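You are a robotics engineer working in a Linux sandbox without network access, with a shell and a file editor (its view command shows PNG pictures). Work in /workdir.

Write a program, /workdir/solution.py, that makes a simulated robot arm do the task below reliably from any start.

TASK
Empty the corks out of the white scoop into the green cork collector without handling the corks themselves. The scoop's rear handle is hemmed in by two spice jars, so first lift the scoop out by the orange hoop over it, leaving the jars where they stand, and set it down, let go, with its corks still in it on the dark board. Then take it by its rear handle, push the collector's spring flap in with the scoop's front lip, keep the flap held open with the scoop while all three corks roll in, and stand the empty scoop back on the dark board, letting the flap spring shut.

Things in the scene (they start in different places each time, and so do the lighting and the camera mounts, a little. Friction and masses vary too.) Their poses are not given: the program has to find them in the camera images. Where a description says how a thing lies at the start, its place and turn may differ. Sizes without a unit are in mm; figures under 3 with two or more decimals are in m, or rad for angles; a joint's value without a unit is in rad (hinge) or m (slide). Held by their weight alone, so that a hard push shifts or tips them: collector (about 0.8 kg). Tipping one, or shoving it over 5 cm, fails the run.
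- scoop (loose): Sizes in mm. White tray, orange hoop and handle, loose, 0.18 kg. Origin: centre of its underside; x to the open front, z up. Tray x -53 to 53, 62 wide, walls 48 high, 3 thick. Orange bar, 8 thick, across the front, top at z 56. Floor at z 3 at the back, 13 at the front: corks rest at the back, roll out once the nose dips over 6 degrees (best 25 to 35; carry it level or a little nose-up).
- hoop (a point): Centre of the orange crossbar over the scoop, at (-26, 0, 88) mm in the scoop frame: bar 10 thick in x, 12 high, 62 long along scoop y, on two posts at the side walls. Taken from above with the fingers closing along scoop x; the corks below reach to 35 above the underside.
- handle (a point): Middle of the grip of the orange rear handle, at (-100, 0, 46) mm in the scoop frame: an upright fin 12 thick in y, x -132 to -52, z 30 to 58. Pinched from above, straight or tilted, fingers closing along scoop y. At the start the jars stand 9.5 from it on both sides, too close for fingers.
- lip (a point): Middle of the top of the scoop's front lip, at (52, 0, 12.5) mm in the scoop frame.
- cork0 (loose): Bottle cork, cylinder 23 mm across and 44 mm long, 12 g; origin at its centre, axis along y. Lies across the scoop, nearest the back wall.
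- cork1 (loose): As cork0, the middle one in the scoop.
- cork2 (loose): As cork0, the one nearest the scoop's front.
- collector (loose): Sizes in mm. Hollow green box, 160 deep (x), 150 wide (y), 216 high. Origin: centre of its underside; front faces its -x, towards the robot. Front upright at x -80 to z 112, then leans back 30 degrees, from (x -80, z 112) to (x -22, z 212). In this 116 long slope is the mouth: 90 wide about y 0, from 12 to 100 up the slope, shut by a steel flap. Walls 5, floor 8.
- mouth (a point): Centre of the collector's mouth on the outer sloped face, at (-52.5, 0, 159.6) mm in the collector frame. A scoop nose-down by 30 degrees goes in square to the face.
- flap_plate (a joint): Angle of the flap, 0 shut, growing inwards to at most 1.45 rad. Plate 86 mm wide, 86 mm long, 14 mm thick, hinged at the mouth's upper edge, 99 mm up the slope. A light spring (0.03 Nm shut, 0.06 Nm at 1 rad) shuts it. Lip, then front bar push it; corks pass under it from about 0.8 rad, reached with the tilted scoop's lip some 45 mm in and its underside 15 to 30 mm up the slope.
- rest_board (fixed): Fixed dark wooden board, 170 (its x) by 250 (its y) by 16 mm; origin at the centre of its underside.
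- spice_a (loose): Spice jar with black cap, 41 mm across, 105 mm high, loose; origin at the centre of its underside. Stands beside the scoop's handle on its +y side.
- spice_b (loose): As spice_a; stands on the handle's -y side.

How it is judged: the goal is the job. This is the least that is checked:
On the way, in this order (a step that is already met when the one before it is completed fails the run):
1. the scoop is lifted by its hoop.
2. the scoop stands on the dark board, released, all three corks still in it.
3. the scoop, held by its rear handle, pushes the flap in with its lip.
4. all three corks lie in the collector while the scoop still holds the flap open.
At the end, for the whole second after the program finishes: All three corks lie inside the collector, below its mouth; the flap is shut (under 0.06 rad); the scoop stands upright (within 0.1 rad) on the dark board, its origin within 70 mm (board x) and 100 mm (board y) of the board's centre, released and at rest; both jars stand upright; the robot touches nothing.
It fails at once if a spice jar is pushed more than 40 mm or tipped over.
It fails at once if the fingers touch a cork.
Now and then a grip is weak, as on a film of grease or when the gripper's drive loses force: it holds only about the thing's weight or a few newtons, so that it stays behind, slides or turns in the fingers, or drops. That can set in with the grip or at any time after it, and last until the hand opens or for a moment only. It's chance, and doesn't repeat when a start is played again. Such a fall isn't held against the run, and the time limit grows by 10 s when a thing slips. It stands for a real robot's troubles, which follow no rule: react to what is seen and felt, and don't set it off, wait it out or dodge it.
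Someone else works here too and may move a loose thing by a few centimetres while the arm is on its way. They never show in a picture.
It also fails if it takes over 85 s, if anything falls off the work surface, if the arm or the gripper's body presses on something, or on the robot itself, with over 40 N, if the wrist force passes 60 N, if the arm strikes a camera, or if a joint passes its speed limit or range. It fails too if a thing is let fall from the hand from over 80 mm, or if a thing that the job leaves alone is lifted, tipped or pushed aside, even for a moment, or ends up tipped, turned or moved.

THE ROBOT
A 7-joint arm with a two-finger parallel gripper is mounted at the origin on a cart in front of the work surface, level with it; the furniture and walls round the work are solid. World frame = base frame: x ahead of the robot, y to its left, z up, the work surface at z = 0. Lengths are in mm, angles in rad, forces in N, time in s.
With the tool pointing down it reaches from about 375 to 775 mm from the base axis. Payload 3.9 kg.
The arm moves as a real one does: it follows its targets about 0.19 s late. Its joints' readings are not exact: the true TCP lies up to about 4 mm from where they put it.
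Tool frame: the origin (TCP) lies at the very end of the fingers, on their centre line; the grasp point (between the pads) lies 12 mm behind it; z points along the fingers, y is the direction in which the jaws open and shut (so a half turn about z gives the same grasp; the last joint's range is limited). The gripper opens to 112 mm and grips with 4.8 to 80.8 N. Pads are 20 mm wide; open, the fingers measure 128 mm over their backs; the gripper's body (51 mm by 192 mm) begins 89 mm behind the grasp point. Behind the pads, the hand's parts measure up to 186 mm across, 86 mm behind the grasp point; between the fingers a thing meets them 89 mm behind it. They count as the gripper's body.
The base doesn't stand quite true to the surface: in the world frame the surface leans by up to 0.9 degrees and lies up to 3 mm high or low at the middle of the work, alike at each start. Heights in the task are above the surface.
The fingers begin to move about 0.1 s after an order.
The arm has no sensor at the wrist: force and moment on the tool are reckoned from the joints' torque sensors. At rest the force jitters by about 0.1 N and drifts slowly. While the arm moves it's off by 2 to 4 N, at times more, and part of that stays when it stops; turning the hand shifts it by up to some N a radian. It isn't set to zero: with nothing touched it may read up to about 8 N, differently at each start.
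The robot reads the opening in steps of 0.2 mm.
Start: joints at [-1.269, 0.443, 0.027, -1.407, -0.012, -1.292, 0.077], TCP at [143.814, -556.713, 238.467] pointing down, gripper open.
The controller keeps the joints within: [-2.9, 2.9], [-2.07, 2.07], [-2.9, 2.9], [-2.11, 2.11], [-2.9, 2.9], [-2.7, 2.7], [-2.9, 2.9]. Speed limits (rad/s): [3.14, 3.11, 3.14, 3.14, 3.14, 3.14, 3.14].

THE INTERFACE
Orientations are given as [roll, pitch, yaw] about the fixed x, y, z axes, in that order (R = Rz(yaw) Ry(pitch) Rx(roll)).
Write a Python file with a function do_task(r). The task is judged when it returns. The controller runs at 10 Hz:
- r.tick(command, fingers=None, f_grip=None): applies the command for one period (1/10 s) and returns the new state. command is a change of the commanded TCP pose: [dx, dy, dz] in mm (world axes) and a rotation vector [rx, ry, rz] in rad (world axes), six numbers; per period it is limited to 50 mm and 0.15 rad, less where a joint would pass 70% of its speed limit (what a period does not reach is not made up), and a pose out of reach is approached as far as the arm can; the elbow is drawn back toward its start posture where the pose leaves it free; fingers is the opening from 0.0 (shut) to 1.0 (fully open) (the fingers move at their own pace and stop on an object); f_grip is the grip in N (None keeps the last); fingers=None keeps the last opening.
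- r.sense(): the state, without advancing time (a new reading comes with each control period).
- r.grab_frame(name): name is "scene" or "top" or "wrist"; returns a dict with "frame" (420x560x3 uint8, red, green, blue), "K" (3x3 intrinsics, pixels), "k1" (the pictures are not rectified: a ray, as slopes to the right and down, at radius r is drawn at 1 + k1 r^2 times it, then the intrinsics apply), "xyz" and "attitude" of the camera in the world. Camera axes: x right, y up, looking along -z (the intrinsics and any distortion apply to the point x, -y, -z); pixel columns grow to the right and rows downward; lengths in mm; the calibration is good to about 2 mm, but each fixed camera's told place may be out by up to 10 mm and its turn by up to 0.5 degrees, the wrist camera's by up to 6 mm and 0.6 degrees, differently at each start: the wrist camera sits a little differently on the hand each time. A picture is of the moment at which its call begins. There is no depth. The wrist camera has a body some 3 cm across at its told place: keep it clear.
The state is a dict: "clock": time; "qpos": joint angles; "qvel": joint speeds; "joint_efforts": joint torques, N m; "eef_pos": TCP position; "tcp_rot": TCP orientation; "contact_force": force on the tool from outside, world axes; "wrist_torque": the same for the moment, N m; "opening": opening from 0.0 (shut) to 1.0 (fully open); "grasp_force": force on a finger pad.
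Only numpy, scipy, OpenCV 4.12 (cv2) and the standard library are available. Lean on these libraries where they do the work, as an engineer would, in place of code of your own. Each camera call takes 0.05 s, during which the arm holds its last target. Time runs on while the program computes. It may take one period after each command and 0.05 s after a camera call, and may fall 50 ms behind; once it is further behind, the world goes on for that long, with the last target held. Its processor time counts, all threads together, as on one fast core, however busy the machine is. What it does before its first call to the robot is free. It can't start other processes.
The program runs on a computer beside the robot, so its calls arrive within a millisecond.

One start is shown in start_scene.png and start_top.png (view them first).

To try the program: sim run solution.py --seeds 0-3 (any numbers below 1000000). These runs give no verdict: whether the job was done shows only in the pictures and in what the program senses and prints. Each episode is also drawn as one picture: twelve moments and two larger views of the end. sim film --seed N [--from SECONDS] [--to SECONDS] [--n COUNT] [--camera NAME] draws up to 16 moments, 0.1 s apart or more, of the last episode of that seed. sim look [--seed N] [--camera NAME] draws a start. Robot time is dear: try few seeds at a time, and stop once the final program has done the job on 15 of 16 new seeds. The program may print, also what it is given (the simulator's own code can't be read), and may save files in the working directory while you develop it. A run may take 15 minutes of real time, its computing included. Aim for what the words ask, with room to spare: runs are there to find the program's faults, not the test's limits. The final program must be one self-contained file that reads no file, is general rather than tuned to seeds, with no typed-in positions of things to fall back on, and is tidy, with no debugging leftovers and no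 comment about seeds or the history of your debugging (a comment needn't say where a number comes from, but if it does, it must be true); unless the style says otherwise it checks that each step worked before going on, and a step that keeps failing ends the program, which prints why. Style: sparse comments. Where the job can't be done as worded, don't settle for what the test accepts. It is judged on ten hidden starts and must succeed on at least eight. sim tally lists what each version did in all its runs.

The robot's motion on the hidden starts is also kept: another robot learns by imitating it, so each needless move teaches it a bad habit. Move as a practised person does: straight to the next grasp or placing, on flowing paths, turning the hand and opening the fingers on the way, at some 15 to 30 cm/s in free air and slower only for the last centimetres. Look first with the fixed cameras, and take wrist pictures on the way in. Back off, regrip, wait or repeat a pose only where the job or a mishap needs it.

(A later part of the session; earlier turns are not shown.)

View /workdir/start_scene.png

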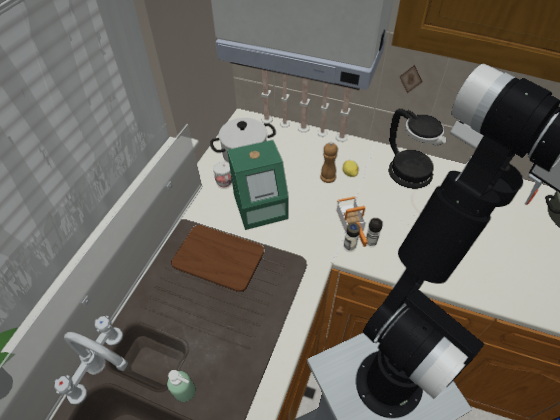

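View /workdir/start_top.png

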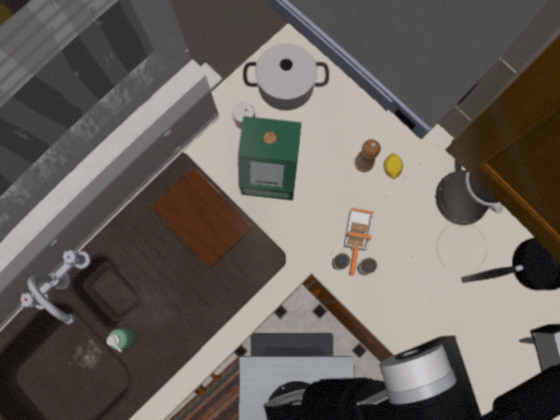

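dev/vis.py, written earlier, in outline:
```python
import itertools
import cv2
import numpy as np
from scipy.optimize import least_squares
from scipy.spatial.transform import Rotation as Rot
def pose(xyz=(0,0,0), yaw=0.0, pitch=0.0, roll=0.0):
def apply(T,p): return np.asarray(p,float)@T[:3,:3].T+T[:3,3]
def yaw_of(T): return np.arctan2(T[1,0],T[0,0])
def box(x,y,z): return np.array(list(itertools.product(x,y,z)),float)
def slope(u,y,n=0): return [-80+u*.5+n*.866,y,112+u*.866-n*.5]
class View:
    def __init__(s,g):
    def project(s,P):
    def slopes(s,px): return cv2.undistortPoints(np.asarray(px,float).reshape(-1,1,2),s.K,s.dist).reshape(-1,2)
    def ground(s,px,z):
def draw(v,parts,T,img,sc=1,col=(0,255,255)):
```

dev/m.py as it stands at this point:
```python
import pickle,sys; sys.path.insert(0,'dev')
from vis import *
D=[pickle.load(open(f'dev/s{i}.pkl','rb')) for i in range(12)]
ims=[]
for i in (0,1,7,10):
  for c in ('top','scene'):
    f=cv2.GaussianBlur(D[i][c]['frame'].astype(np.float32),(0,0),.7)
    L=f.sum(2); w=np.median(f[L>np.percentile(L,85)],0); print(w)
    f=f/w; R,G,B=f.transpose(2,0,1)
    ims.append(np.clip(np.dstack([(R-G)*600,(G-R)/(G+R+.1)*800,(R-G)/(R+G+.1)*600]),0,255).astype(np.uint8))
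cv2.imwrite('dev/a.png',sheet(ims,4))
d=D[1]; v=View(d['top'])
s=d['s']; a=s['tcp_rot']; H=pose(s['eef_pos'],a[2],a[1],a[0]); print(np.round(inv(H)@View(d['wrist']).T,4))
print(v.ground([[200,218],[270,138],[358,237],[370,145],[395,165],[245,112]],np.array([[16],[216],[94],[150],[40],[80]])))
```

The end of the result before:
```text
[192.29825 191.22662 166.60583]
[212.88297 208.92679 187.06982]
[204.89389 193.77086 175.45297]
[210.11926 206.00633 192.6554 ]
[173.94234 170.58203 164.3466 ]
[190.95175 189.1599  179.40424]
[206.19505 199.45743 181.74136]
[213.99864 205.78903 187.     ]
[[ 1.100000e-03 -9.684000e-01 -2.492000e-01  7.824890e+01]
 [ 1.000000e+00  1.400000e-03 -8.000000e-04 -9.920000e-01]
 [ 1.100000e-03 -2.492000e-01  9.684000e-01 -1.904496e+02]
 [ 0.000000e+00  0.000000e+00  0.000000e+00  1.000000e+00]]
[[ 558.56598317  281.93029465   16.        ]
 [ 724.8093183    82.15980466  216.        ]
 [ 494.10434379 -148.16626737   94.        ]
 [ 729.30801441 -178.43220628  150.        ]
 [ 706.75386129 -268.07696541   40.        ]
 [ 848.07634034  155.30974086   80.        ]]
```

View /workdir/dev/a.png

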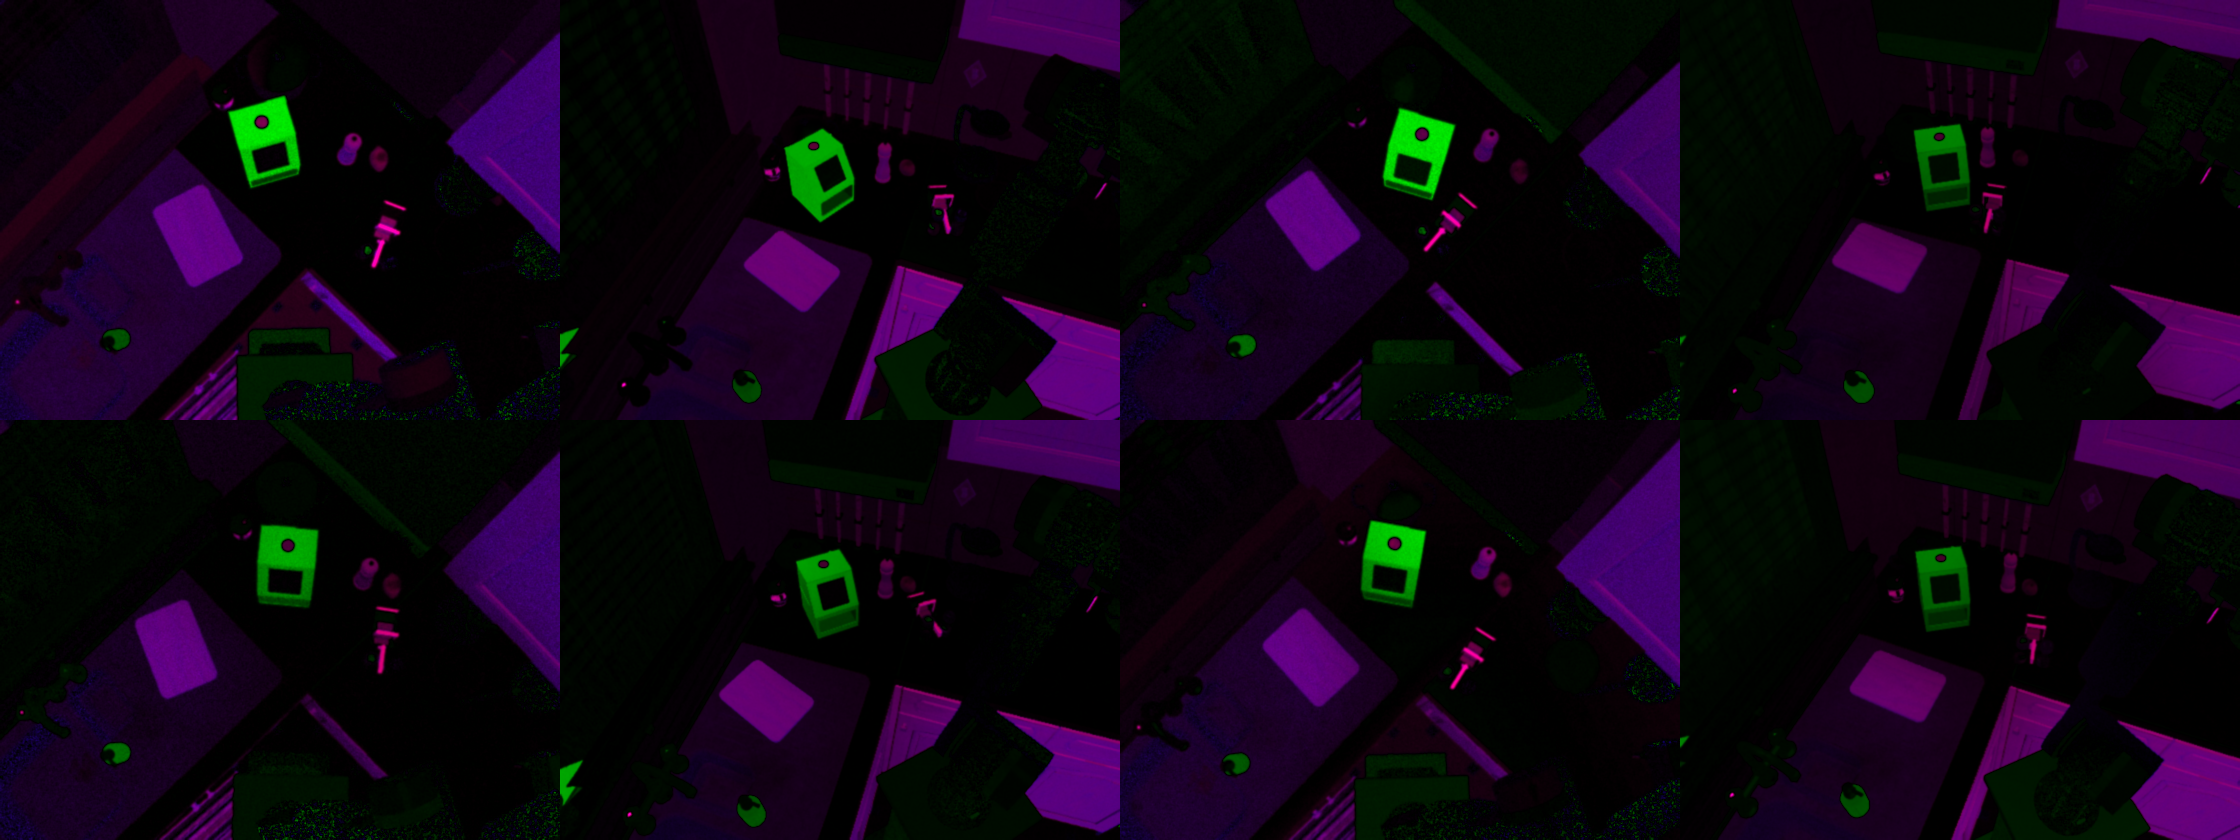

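```bash
cd /workdir; cat >> dev/vis.py <<'E'

def maps(v, white=None):
    f=cv2.GaussianBlur(v.rgb,(0,0),.7).astype(np.float32)
    if white is None:
        s=f[::6,::6].reshape(-1,3); L=s.sum(1); white=np.median(s[L>=np.percentile(L,85)],0)
    R,G,B=cv2.split(f/white.astype(np.float32))
    v.red=R-G; v.green=(G-R)/(G+R+.15); v.brown=(R-G)/(R+G+.15)
    return v
def sample(img,px):
    p=px.reshape(-1,px.shape[-2],2).astype(np.float32)
    return cv2.remap(img,p,None,cv2.INTER_LINEAR,borderMode=cv2.BORDER_REPLICATE).reshape(px.shape[:-1])
def grid(x,y,z): return box(x,y,z)
S_ON=np.vstack([box([-26],[-24,-12,0,12,24],[92]),box([49],[-24,-12,0,12,24],[55]),box([-124,-108,-92,-76,-60],[0],[56])])
S_OFF=np.vstack([box([-26],[-48,48],[92]),box([30,66],[-20,0,20],[55]),box([-120,-90,-66],[-22,22],[56]),[[-146,0,56]]])
C_ON=np.vstack([box([-12,70],[-65,-30,30,65],[216]),[slope(u,y) for u in (10,50,90) for y in (-60,60)]])
C_OFF=np.vstack([[slope(u,y) for u in (25,55,85) for y in (-32,0,32)],box([95],[-60,0,60],[216]),box([0,60],[-95,95],[216])])
def search(v,img,on,off,xy,z,yaws):
    pts=np.vstack([on,off]); best=(-9,None)
    base=np.c_[xy,np.full(len(xy),z)]
    for a in yaws:
        s=sample(img,v.project(base[:,None]+apply(pose(yaw=a),pts)))
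        sc=np.sqrt(np.maximum(s[:,:len(on)],0)).mean(1)-np.sqrt(np.maximum(s[:,len(on):],0)).mean(1)
        i=sc.argmax()
        if sc[i]>best[0]: best=(sc[i],pose(base[i],a))
    return best
def outline(v,parts,T,step):
    polys=[]
    for p in parts:
        px=v.project(apply(T,p)).astype(np.float32)
        h=cv2.convexHull(px,returnPoints=False).ravel(); polys.append((p[h],px[h]))
    P=[];N=[];O=[]
    for k,(p,px) in enumerate(polys):
        for i in range(len(p)):
            d=px[i]-px[i-1]; L=np.hypot(*d); n=min(int(L/step),14)
            if n<1: continue
            t=(np.arange(n)+.5)/n
            P.append(p[i-1]+t[:,None]*(p[i]-p[i-1])); N.append(np.tile([d[1]/L,-d[0]/L],(n,1))); O.append(np.full(n,k))
    P,N,O=map(np.concatenate,(P,N,O)); q=v.project(apply(T,P))
    keep=(q>3).all(1)&(q<[556,416]).all(1)
    for k,(p,px) in enumerate(polys):
        d=px-np.roll(px,1,0); n=np.c_[d[:,1],-d[:,0]]/(np.hypot(*d.T)[:,None]+1e-6)
        keep&=(O==k)|((((q+2*N)[:,None]-px)*n).sum(2).max(1)>0)
    return P[keep],N[keep],q[keep]
def edges(v,img,parts,T,reach,sign=1,step=4,least=.03):
    P,N,q=outline(v,parts,T,step)
    t=np.arange(-reach-1.5,reach+1.6,.5)
    s=sample(img,q[:,None]+t[:,None]*N[:,None])*sign
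    g=s[:,:-4]-s[:,4:]; t=t[2:-2]
    i=(g*(1-.4*(t/reach)**2))[:,1:-1].argmax(1)+1; k=np.arange(len(i))
    a,b,c=g[k,i-1],g[k,i],g[k,i+1]
    off=t[i]+.5*np.clip(.5*(a-c)/np.minimum(a-2*b+c,-1e-6),-1,1)
    ok=b>least
    return P[ok],N[ok],(q+off[:,None]*N)[ok],len(P)
def nudge(x):
    T=np.eye(4); T[:3,:3]=cv2.Rodrigues(x[3:])[0]; T[:3,3]=x[:3]; return T
def fit(jobs,T,sigma,reaches=(6,3,2)):
    sigma=np.array(sigma,float); free=sigma>0; x=np.zeros(free.sum())
    def at(x):
        f=np.zeros(6); f[free]=x*sigma[free]; return T@nudge(f)
    for reach in reaches:
        E=[(v,)+edges(v,img,parts,at(x),reach,sign) for v,img,parts,sign in jobs]
        def res(x):
            M=at(x); return np.concatenate([((v.project(apply(M,P))-q)*N).sum(1) for v,P,N,q,_ in E]+[x])
        o=least_squares(res,x,loss='cauchy',f_scale=reach/3,max_nfev=8,ftol=1e-3); x=o.x
    return at(x),(np.abs(o.fun[:-len(x)])<1.2).sum()/sum(e[4] for e in E)
def blobs(mask,least):
    return [c[:,0] for c in cv2.findContours(mask.astype(np.uint8),cv2.RETR_EXTERNAL,cv2.CHAIN_APPROX_NONE)[0] if cv2.contourArea(c)>least]
def survey(top):
    best=(9e9,None)
    for th in (.09,.12,.15,.18):
        for c in blobs(top.brown>th,1500):
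            (x,y),(w,h),a=cv2.minAreaRect(top.ground(c,16)[:,:2].astype(np.float32))
            e=abs(min(w,h)-170)+abs(max(w,h)-250)
            if e<best[0]: best=(e,pose((x,y,0),np.radians(a+90*(w>h))))
    B=best[1]
    c=max(blobs(top.green>.08,500),key=cv2.contourArea); m=top.ground(c,170).mean(0)
    g=np.arange(-48,49,8)
    sc,C=search(top,top.green,C_ON,C_OFF,m[:2]+box(g,g,[0])[:,:2],0,np.radians(np.arange(0,360,8)))
    ys,xs=np.nonzero(top.red[::2,::2]>.22); P=top.ground(np.c_[xs,ys]*2,92); P=P[np.hypot(P[:,0],P[:,1])<850]
    sh=np.array([26,0,0])
    ss,S=search(top,top.red,S_ON+sh,S_OFF+sh,P[:,:2],0,np.radians(np.arange(0,360,5))); S=S@pose(sh)
    return B,C,S,(best[0],sc,ss,len(P))
E
cat > dev/m.py <<'E'
import pickle,sys,time; sys.path.insert(0,'dev')
from vis import *
np.set_printoptions(precision=2,suppress=True,linewidth=200)
D=[pickle.load(open(f'dev/s{i}.pkl','rb')) for i in range(12)]
ims=[]
f=lambda T:np.r_[T[:3,3],np.degrees(yaw_of(T))].round(1)
for i,d in enumerate(D):
    t=time.time()
    top,sc=maps(View(d['top'])),maps(View(d['scene']))
    B,C,S,q=survey(top); print(i,np.array(q),time.time()-t)
    for v in (top,sc):
        sg=[30,30,0,0,0,.3]
        b,qb=fit([(v,v.brown,BOARD,1)],B,sg); c,qc=fit([(v,v.green,COLL,1),(v,v.green,MOUTH,-1)],C,sg); s,qs=fit([(v,v.red,SCOOP,1)],S,sg)
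        print('   ',f(b),f(c),f(s),np.array([qb,qc,qs]))
        if i<2:
            im=cv2.resize(v.rgb,None,fx=4,fy=4,interpolation=cv2.INTER_CUBIC)
            for p,T in ((BOARD,b),(COLL+MOUTH,c),(SCOOP,s)): draw(v,p,T,im,4)
            ims.append(im[360:1240,560:1680])
cv2.imwrite('dev/a.png',sheet(ims,2))
E
python3 dev/m.py
```

View /workdir/dev/a.png

```text
0 [ 2.12  0.49  0.6  91.  ] 0.11088347434997559
    [475.9 277.    0.  117.1] [701.4  79.8   0.   15.7] [ 496.7 -249.2    0.   -22.2] [0.91 0.69 0.77]
    [489.5 266.5   0.  117. ] [710.4  71.6   0.   12.3] [ 505.2 -256.9    0.   -22.8] [0.84 0.76 0.81]
1 [ 1.55  0.42  0.58 72.  ] 0.11298346519470215
    [555.5 305.6   0.  128. ] [708.5  12.1   0.  -17.2] [564.4 -94.9   0.  -41.1] [0.89 0.74 1.  ]
    [545.4 302.2   0.  127.8] [693.3  11.3   0.  -17.9] [548.7 -95.7   0.  -40.9] [0.85 1.   0.91]
2 [ 2.73  0.52  0.51 76.  ] 0.11876535415649414
    [496.  296.6   0.  104.3] [702.7  57.    0.   -6.4] [ 453.2 -145.2    0.   -34.5] [0.84 0.78 1.  ]
    [498.3 296.8   0.  105.1] [706.4  60.7   0.   -8.7] [ 460.1 -145.8    0.   -33.1] [0.87 0.91 0.97]
3 [ 1.92  0.49  0.6  76.  ] 0.10743021965026855
    [521.1 300.1   0.  108.8] [705.1 110.4   0.  -12.3] [ 528.5 -188.9    0.   -27.5] [0.86 0.59 0.94]
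    [523.8 296.4   0.  109.3] [708.  108.1   0.  -13.9] [ 533.9 -195.8    0.   -27. ] [0.89 1.   0.97]
4 [ 1.4   0.49  0.59 69.  ] 0.1091461181640625
    [487.5 322.7   0.  108.8] [698.   39.7   0.    4.1] [ 559.5 -244.7    0.   -17.9] [0.89 0.68 0.86]
    [492.6 331.8   0.  108.7] [700.6  48.3   0.    0.9] [ 563.3 -234.7    0.   -18.4] [0.89 0.88 0.84]
5 [ 1.44  0.49  0.59 80.  ] 0.10767436027526855
    [497.8 332.9   0.  105.1] [695.5  30.9   0.  -12.8] [ 472.3 -206.6    0.   -46.5] [0.88 0.68 1.  ]
    [485.3 339.8   0.  105. ] [676.8  41.7   0.  -15.8] [ 454.2 -192.4    0.   -47.2] [0.85 0.85 0.97]
6 [ 1.22  0.45  0.54 74.  ] 0.11774897575378418
    [465.3 315.2   0.  131.7] [699.2  46.5   0.  -10.6] [ 497.2 -208.7    0.   -31.2] [0.88 0.62 0.97]
    [461.4 317.5   0.  131.1] [689.1  49.1   0.  -11.4] [ 484.4 -203.3    0.   -31.6] [0.85 0.91 0.94]
7 [ 1.55  0.39  0.53 65.  ] 0.10084223747253418
    [494.3 335.1   0.  114.7] [707.7  23.5   0.   -5. ] [ 566.1 -256.7    0.    -6.8] [0.88 0.85 0.97]
    [511.  345.8   0.  114.7] [723.3  32.3   0.   -5. ] [ 580.7 -250.     0.    -7.9] [0.91 1.   0.8 ]
8 [ 2.07  0.44  0.54 67.  ] 0.09036707878112793
    [529.4 276.6   0.  134.3] [712.7  66.3   0.   10. ] [ 482.2 -235.3    0.   -52.9] [0.88 0.77 0.97]
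    [518.5 278.2   0.  134.7] [698.2  69.2   0.    7.3] [ 467.7 -229.6    0.   -53.2] [0.87 0.9  0.94]
9 [ 1.98  0.49  0.56 87.  ] 0.09217453002929688
    [543.6 291.4   0.  115.9] [711.8  87.7   0.    9.6] [ 453.2 -215.5    0.   -36.6] [0.88 0.76 0.97]
    [556.6 287.6   0.  115.9] [722.5  83.9   0.    8.3] [ 464.2 -219.9    0.   -36.5] [0.89 1.   0.97]
10 [ 2.76  0.39  0.59 69.  ] 0.0989384651184082
    [494.8 282.6   0.  132.1] [722.9  41.4   0.  -10.7] [ 498.1 -184.1    0.   -34.5] [0.88 0.73 0.97]
    [502.2 282.1   0.  131.8] [728.1  40.6   0.  -13.6] [ 501.  -184.4    0.   -34.5] [0.87 1.   0.97]
11 [ 1.51  0.44  0.61 75.  ] 0.09451723098754883
    [433.2 270.    0.  107.6] [680.   27.2   0.  -14.3] [ 483.7 -209.5    0.   -26.8] [0.88 0.64 0.97]
    [439.6 268.3   0.  107.8] [682.9  27.1   0.  -17.7] [ 487.3 -210.6    0.   -27.2] [0.87 0.9  1.  ]
```

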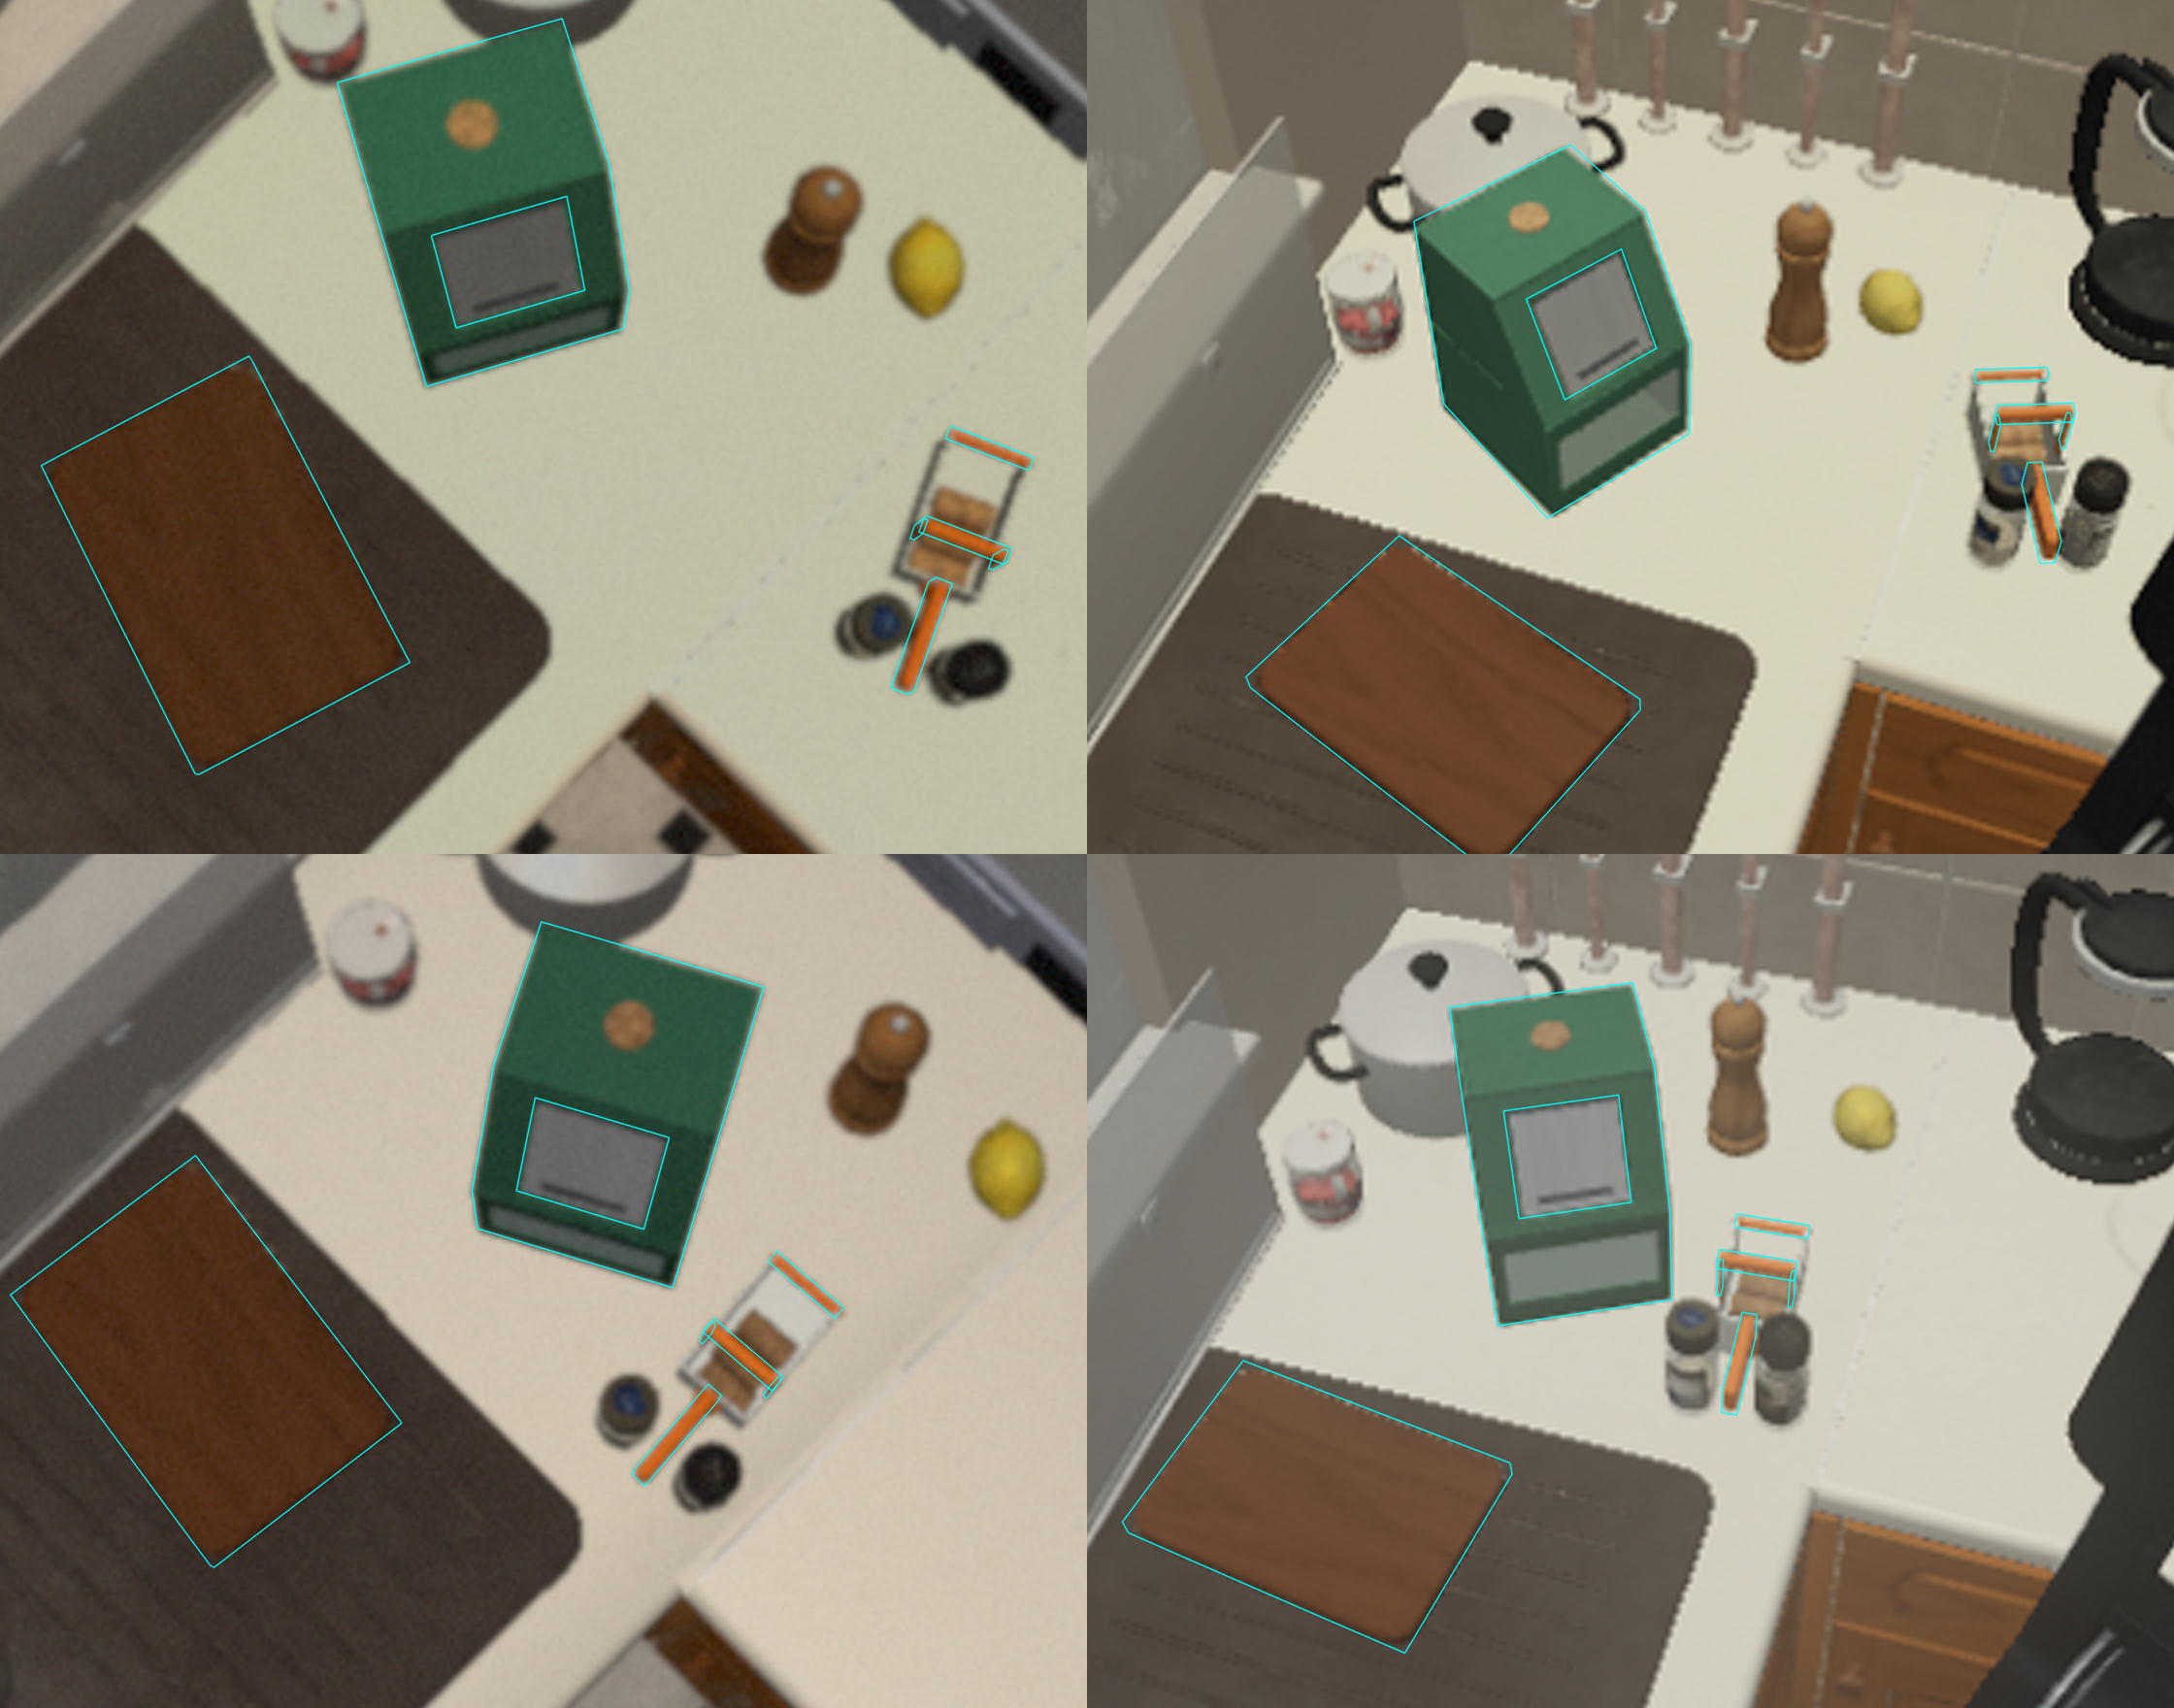

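```bash
cd /workdir; (cat dev/vis.py; cat <<'E'
import pickle
def tcp(s):
    a=s['tcp_rot']; return pose(s['eef_pos'],a[2],a[1],a[0])
DOWN=pose(roll=np.pi)
def do_task(r):
    g=r.grab_frame('top'); top=maps(View(g)); B,C,S,_=survey(top)
    sg=[30,30,0,0,0,.3]
    B,_=fit([(top,top.brown,BOARD,1)],B,sg); C,_=fit([(top,top.red,COLL,-1),(top,top.red,MOUTH,1)],C,sg); S,_=fit([(top,top.red,SCOOP,1)],S,sg)
    log=[];pics=[]; cmd=[tcp(r.sense())]
    def shot(): s=r.sense(); pics.append((s,r.grab_frame('wrist')))
    def go(G,n,f=None):
        A=cmd[0]; w=Rot.from_matrix(G[:3,:3]@A[:3,:3].T).as_rotvec(); d=G[:3,3]-A[:3,3]
        t=np.linspace(0,1,n+1); t=t*t*(3-2*t)
        for i,k in enumerate(list(np.diff(t))+[0]*5):
            s=r.tick(np.r_[d*k,w*k],f); log.append((s,A[:3,3]+d*t[min(i+1,n)]))
            if i%5==4: shot()
        cmd[0]=G; shot(); print(np.round(G[:3,3]-s['eef_pos'],1),np.round(s['qpos'],2),np.round(s['contact_force'],1),s['opening'])
    shot()
    go(S@pose((-26,0,200),-np.pi/2)@DOWN,22,.4)
    go(S@pose((-26,0,125),-np.pi/2)@DOWN,8)
    go(S@pose((-26,0,220),-np.pi/2)@DOWN,8)
    Bs=pose(B[:3,3],.4)
    go(Bs@pose((-26,0,160),-np.pi/2)@DOWN,24)
    go(Bs@pose((-100,0,60),0,-.3)@DOWN,20)
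    go(C@pose((-260,0,170),0,-.3)@DOWN,20,.1)
    go(C@pose((-170,0,220),0,.22)@DOWN,15)
    pickle.dump((B,C,S,log,pics),open('/workdir/dev/ex.pkl','wb'))
E
) > dev/ex.py; sim run dev/ex.py --seeds 0; ls pics
```

```text
seed 0: ran (18.53 s, 0.18 s of it while the program computed)
  peaks (forces smoothed over 0.04 s; joint_speed as a share of its limit): {'wrist_N': 1.4, 'joint_speed': 0.49}
  printed:
    [ 0.   0.9 -0.9] [-0.13  0.41  0.09 -1.56 -0.04 -1.17  2.25] [ 7.  -1.9 -4.1] 0.39958073148974127
    [ 0.1  0.3 -0.7] [-0.1   0.49  0.04 -1.65 -0.03 -1.    2.24] [ 6.3 -1.4 -3.6] 0.39958073148974127
    [ 0.1  0.3 -0.3] [-0.1   0.4   0.03 -1.52 -0.02 -1.22  2.23] [ 6.1 -1.7 -4. ] 0.39958073148974127
    [-0.3  0.5 -0.8] [ 0.42  0.54  0.23 -1.47 -0.13 -1.15  1.84] [-1.   1.2 -2.7] 0.39958073148974127
    [1.8 1.8 0.5] [ 0.61  0.42  0.04 -2.09 -0.25 -0.35  0.46] [-4.2 -3.8 -5.4] 0.39958073148974127
    [ 0.2 -0.4 -0.5] [ 0.74  0.23 -0.37 -2.03 -0.18 -0.67  0.82] [-4.6 -0.8 -5.2] 0.09936663693131131
    [-0.3 -0.6 -1.1] [ 0.16  0.57 -0.05 -1.27  0.12 -1.5   0.39] [-4.1 -0.6 -1.9] 0.09936663693131131
seed 0 drawn, picture: /workdir/pics/film_13_0.png
1 run
film_13_0.png
```

```bash
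cd /workdir; cat > dev/m.py <<'E'
import pickle,sys,time; sys.path.insert(0,'dev')
from vis import *
np.set_printoptions(precision=2,suppress=True,linewidth=200)
B,C,S,log,pics=pickle.load(open('dev/ex.pkl','rb')); print(len(pics))
def tcp(s):
    a=s['tcp_rot']; return pose(s['eef_pos'],a[2],a[1],a[0])
ims=[]
for i,(s,g) in enumerate(pics):
    v=View(g); im=v.rgb.copy()
    for p,T in ((BOARD,B),(COLL+MOUTH,C),(SCOOP,S)): draw(v,p,T,im)
    cv2.putText(im,str(i),(5,410),0,1,(255,255,0)); ims.append(im)
    if i<6: print((inv(tcp(s))@v.T)[:3,3])
cv2.imwrite('dev/a.png',sheet([ims[i] for i in (2,3,4,6,9,15,16,19,21,22,25,27,28,31,33,36)],4))
def fk(q,d):
    T=pose((0,0,d[0]),q[0])@pose(pitch=q[1])@pose((0,0,d[1]),q[2])@pose(pitch=-q[3])@pose((0,0,d[2]),q[4])@pose(pitch=-q[5])@pose((0,0,d[3]),q[6]); return T
o=least_squares(lambda d:np.concatenate([fk(s['qpos'],d)[:3,3]-s['eef_pos'] for s,_ in log]),[340,400,400,300]); print(o.x,np.abs(o.fun).max())
print(inv(fk(log[9][0]['qpos'],o.x))@tcp(log[9][0]))
for s,c in log[:42]: print(round(s['clock'],2),c,s['eef_pos']-c,s['contact_force'],round(s['opening'],2))
E
python3 dev/m.py
```

View /workdir/dev/a.png

View /workdir/pics/film_13_0.png

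```text
36
[  78.24   -0.99 -190.45]
[  78.25   -1.   -190.48]
[  78.26   -1.   -190.47]
[  78.25   -1.01 -190.46]
[  78.26   -0.99 -190.47]
[  78.25   -1.01 -190.46]
Traceback (most recent call last):
  File "/workdir/dev/m.py", line 13, in <module>
    cv2.imwrite('dev/a.png',sheet([ims[i] for i in (2,3,4,6,9,15,16,19,21,22,25,27,28,31,33,36)],4))
                                   ~~~^^^
IndexError: list index out of range
```

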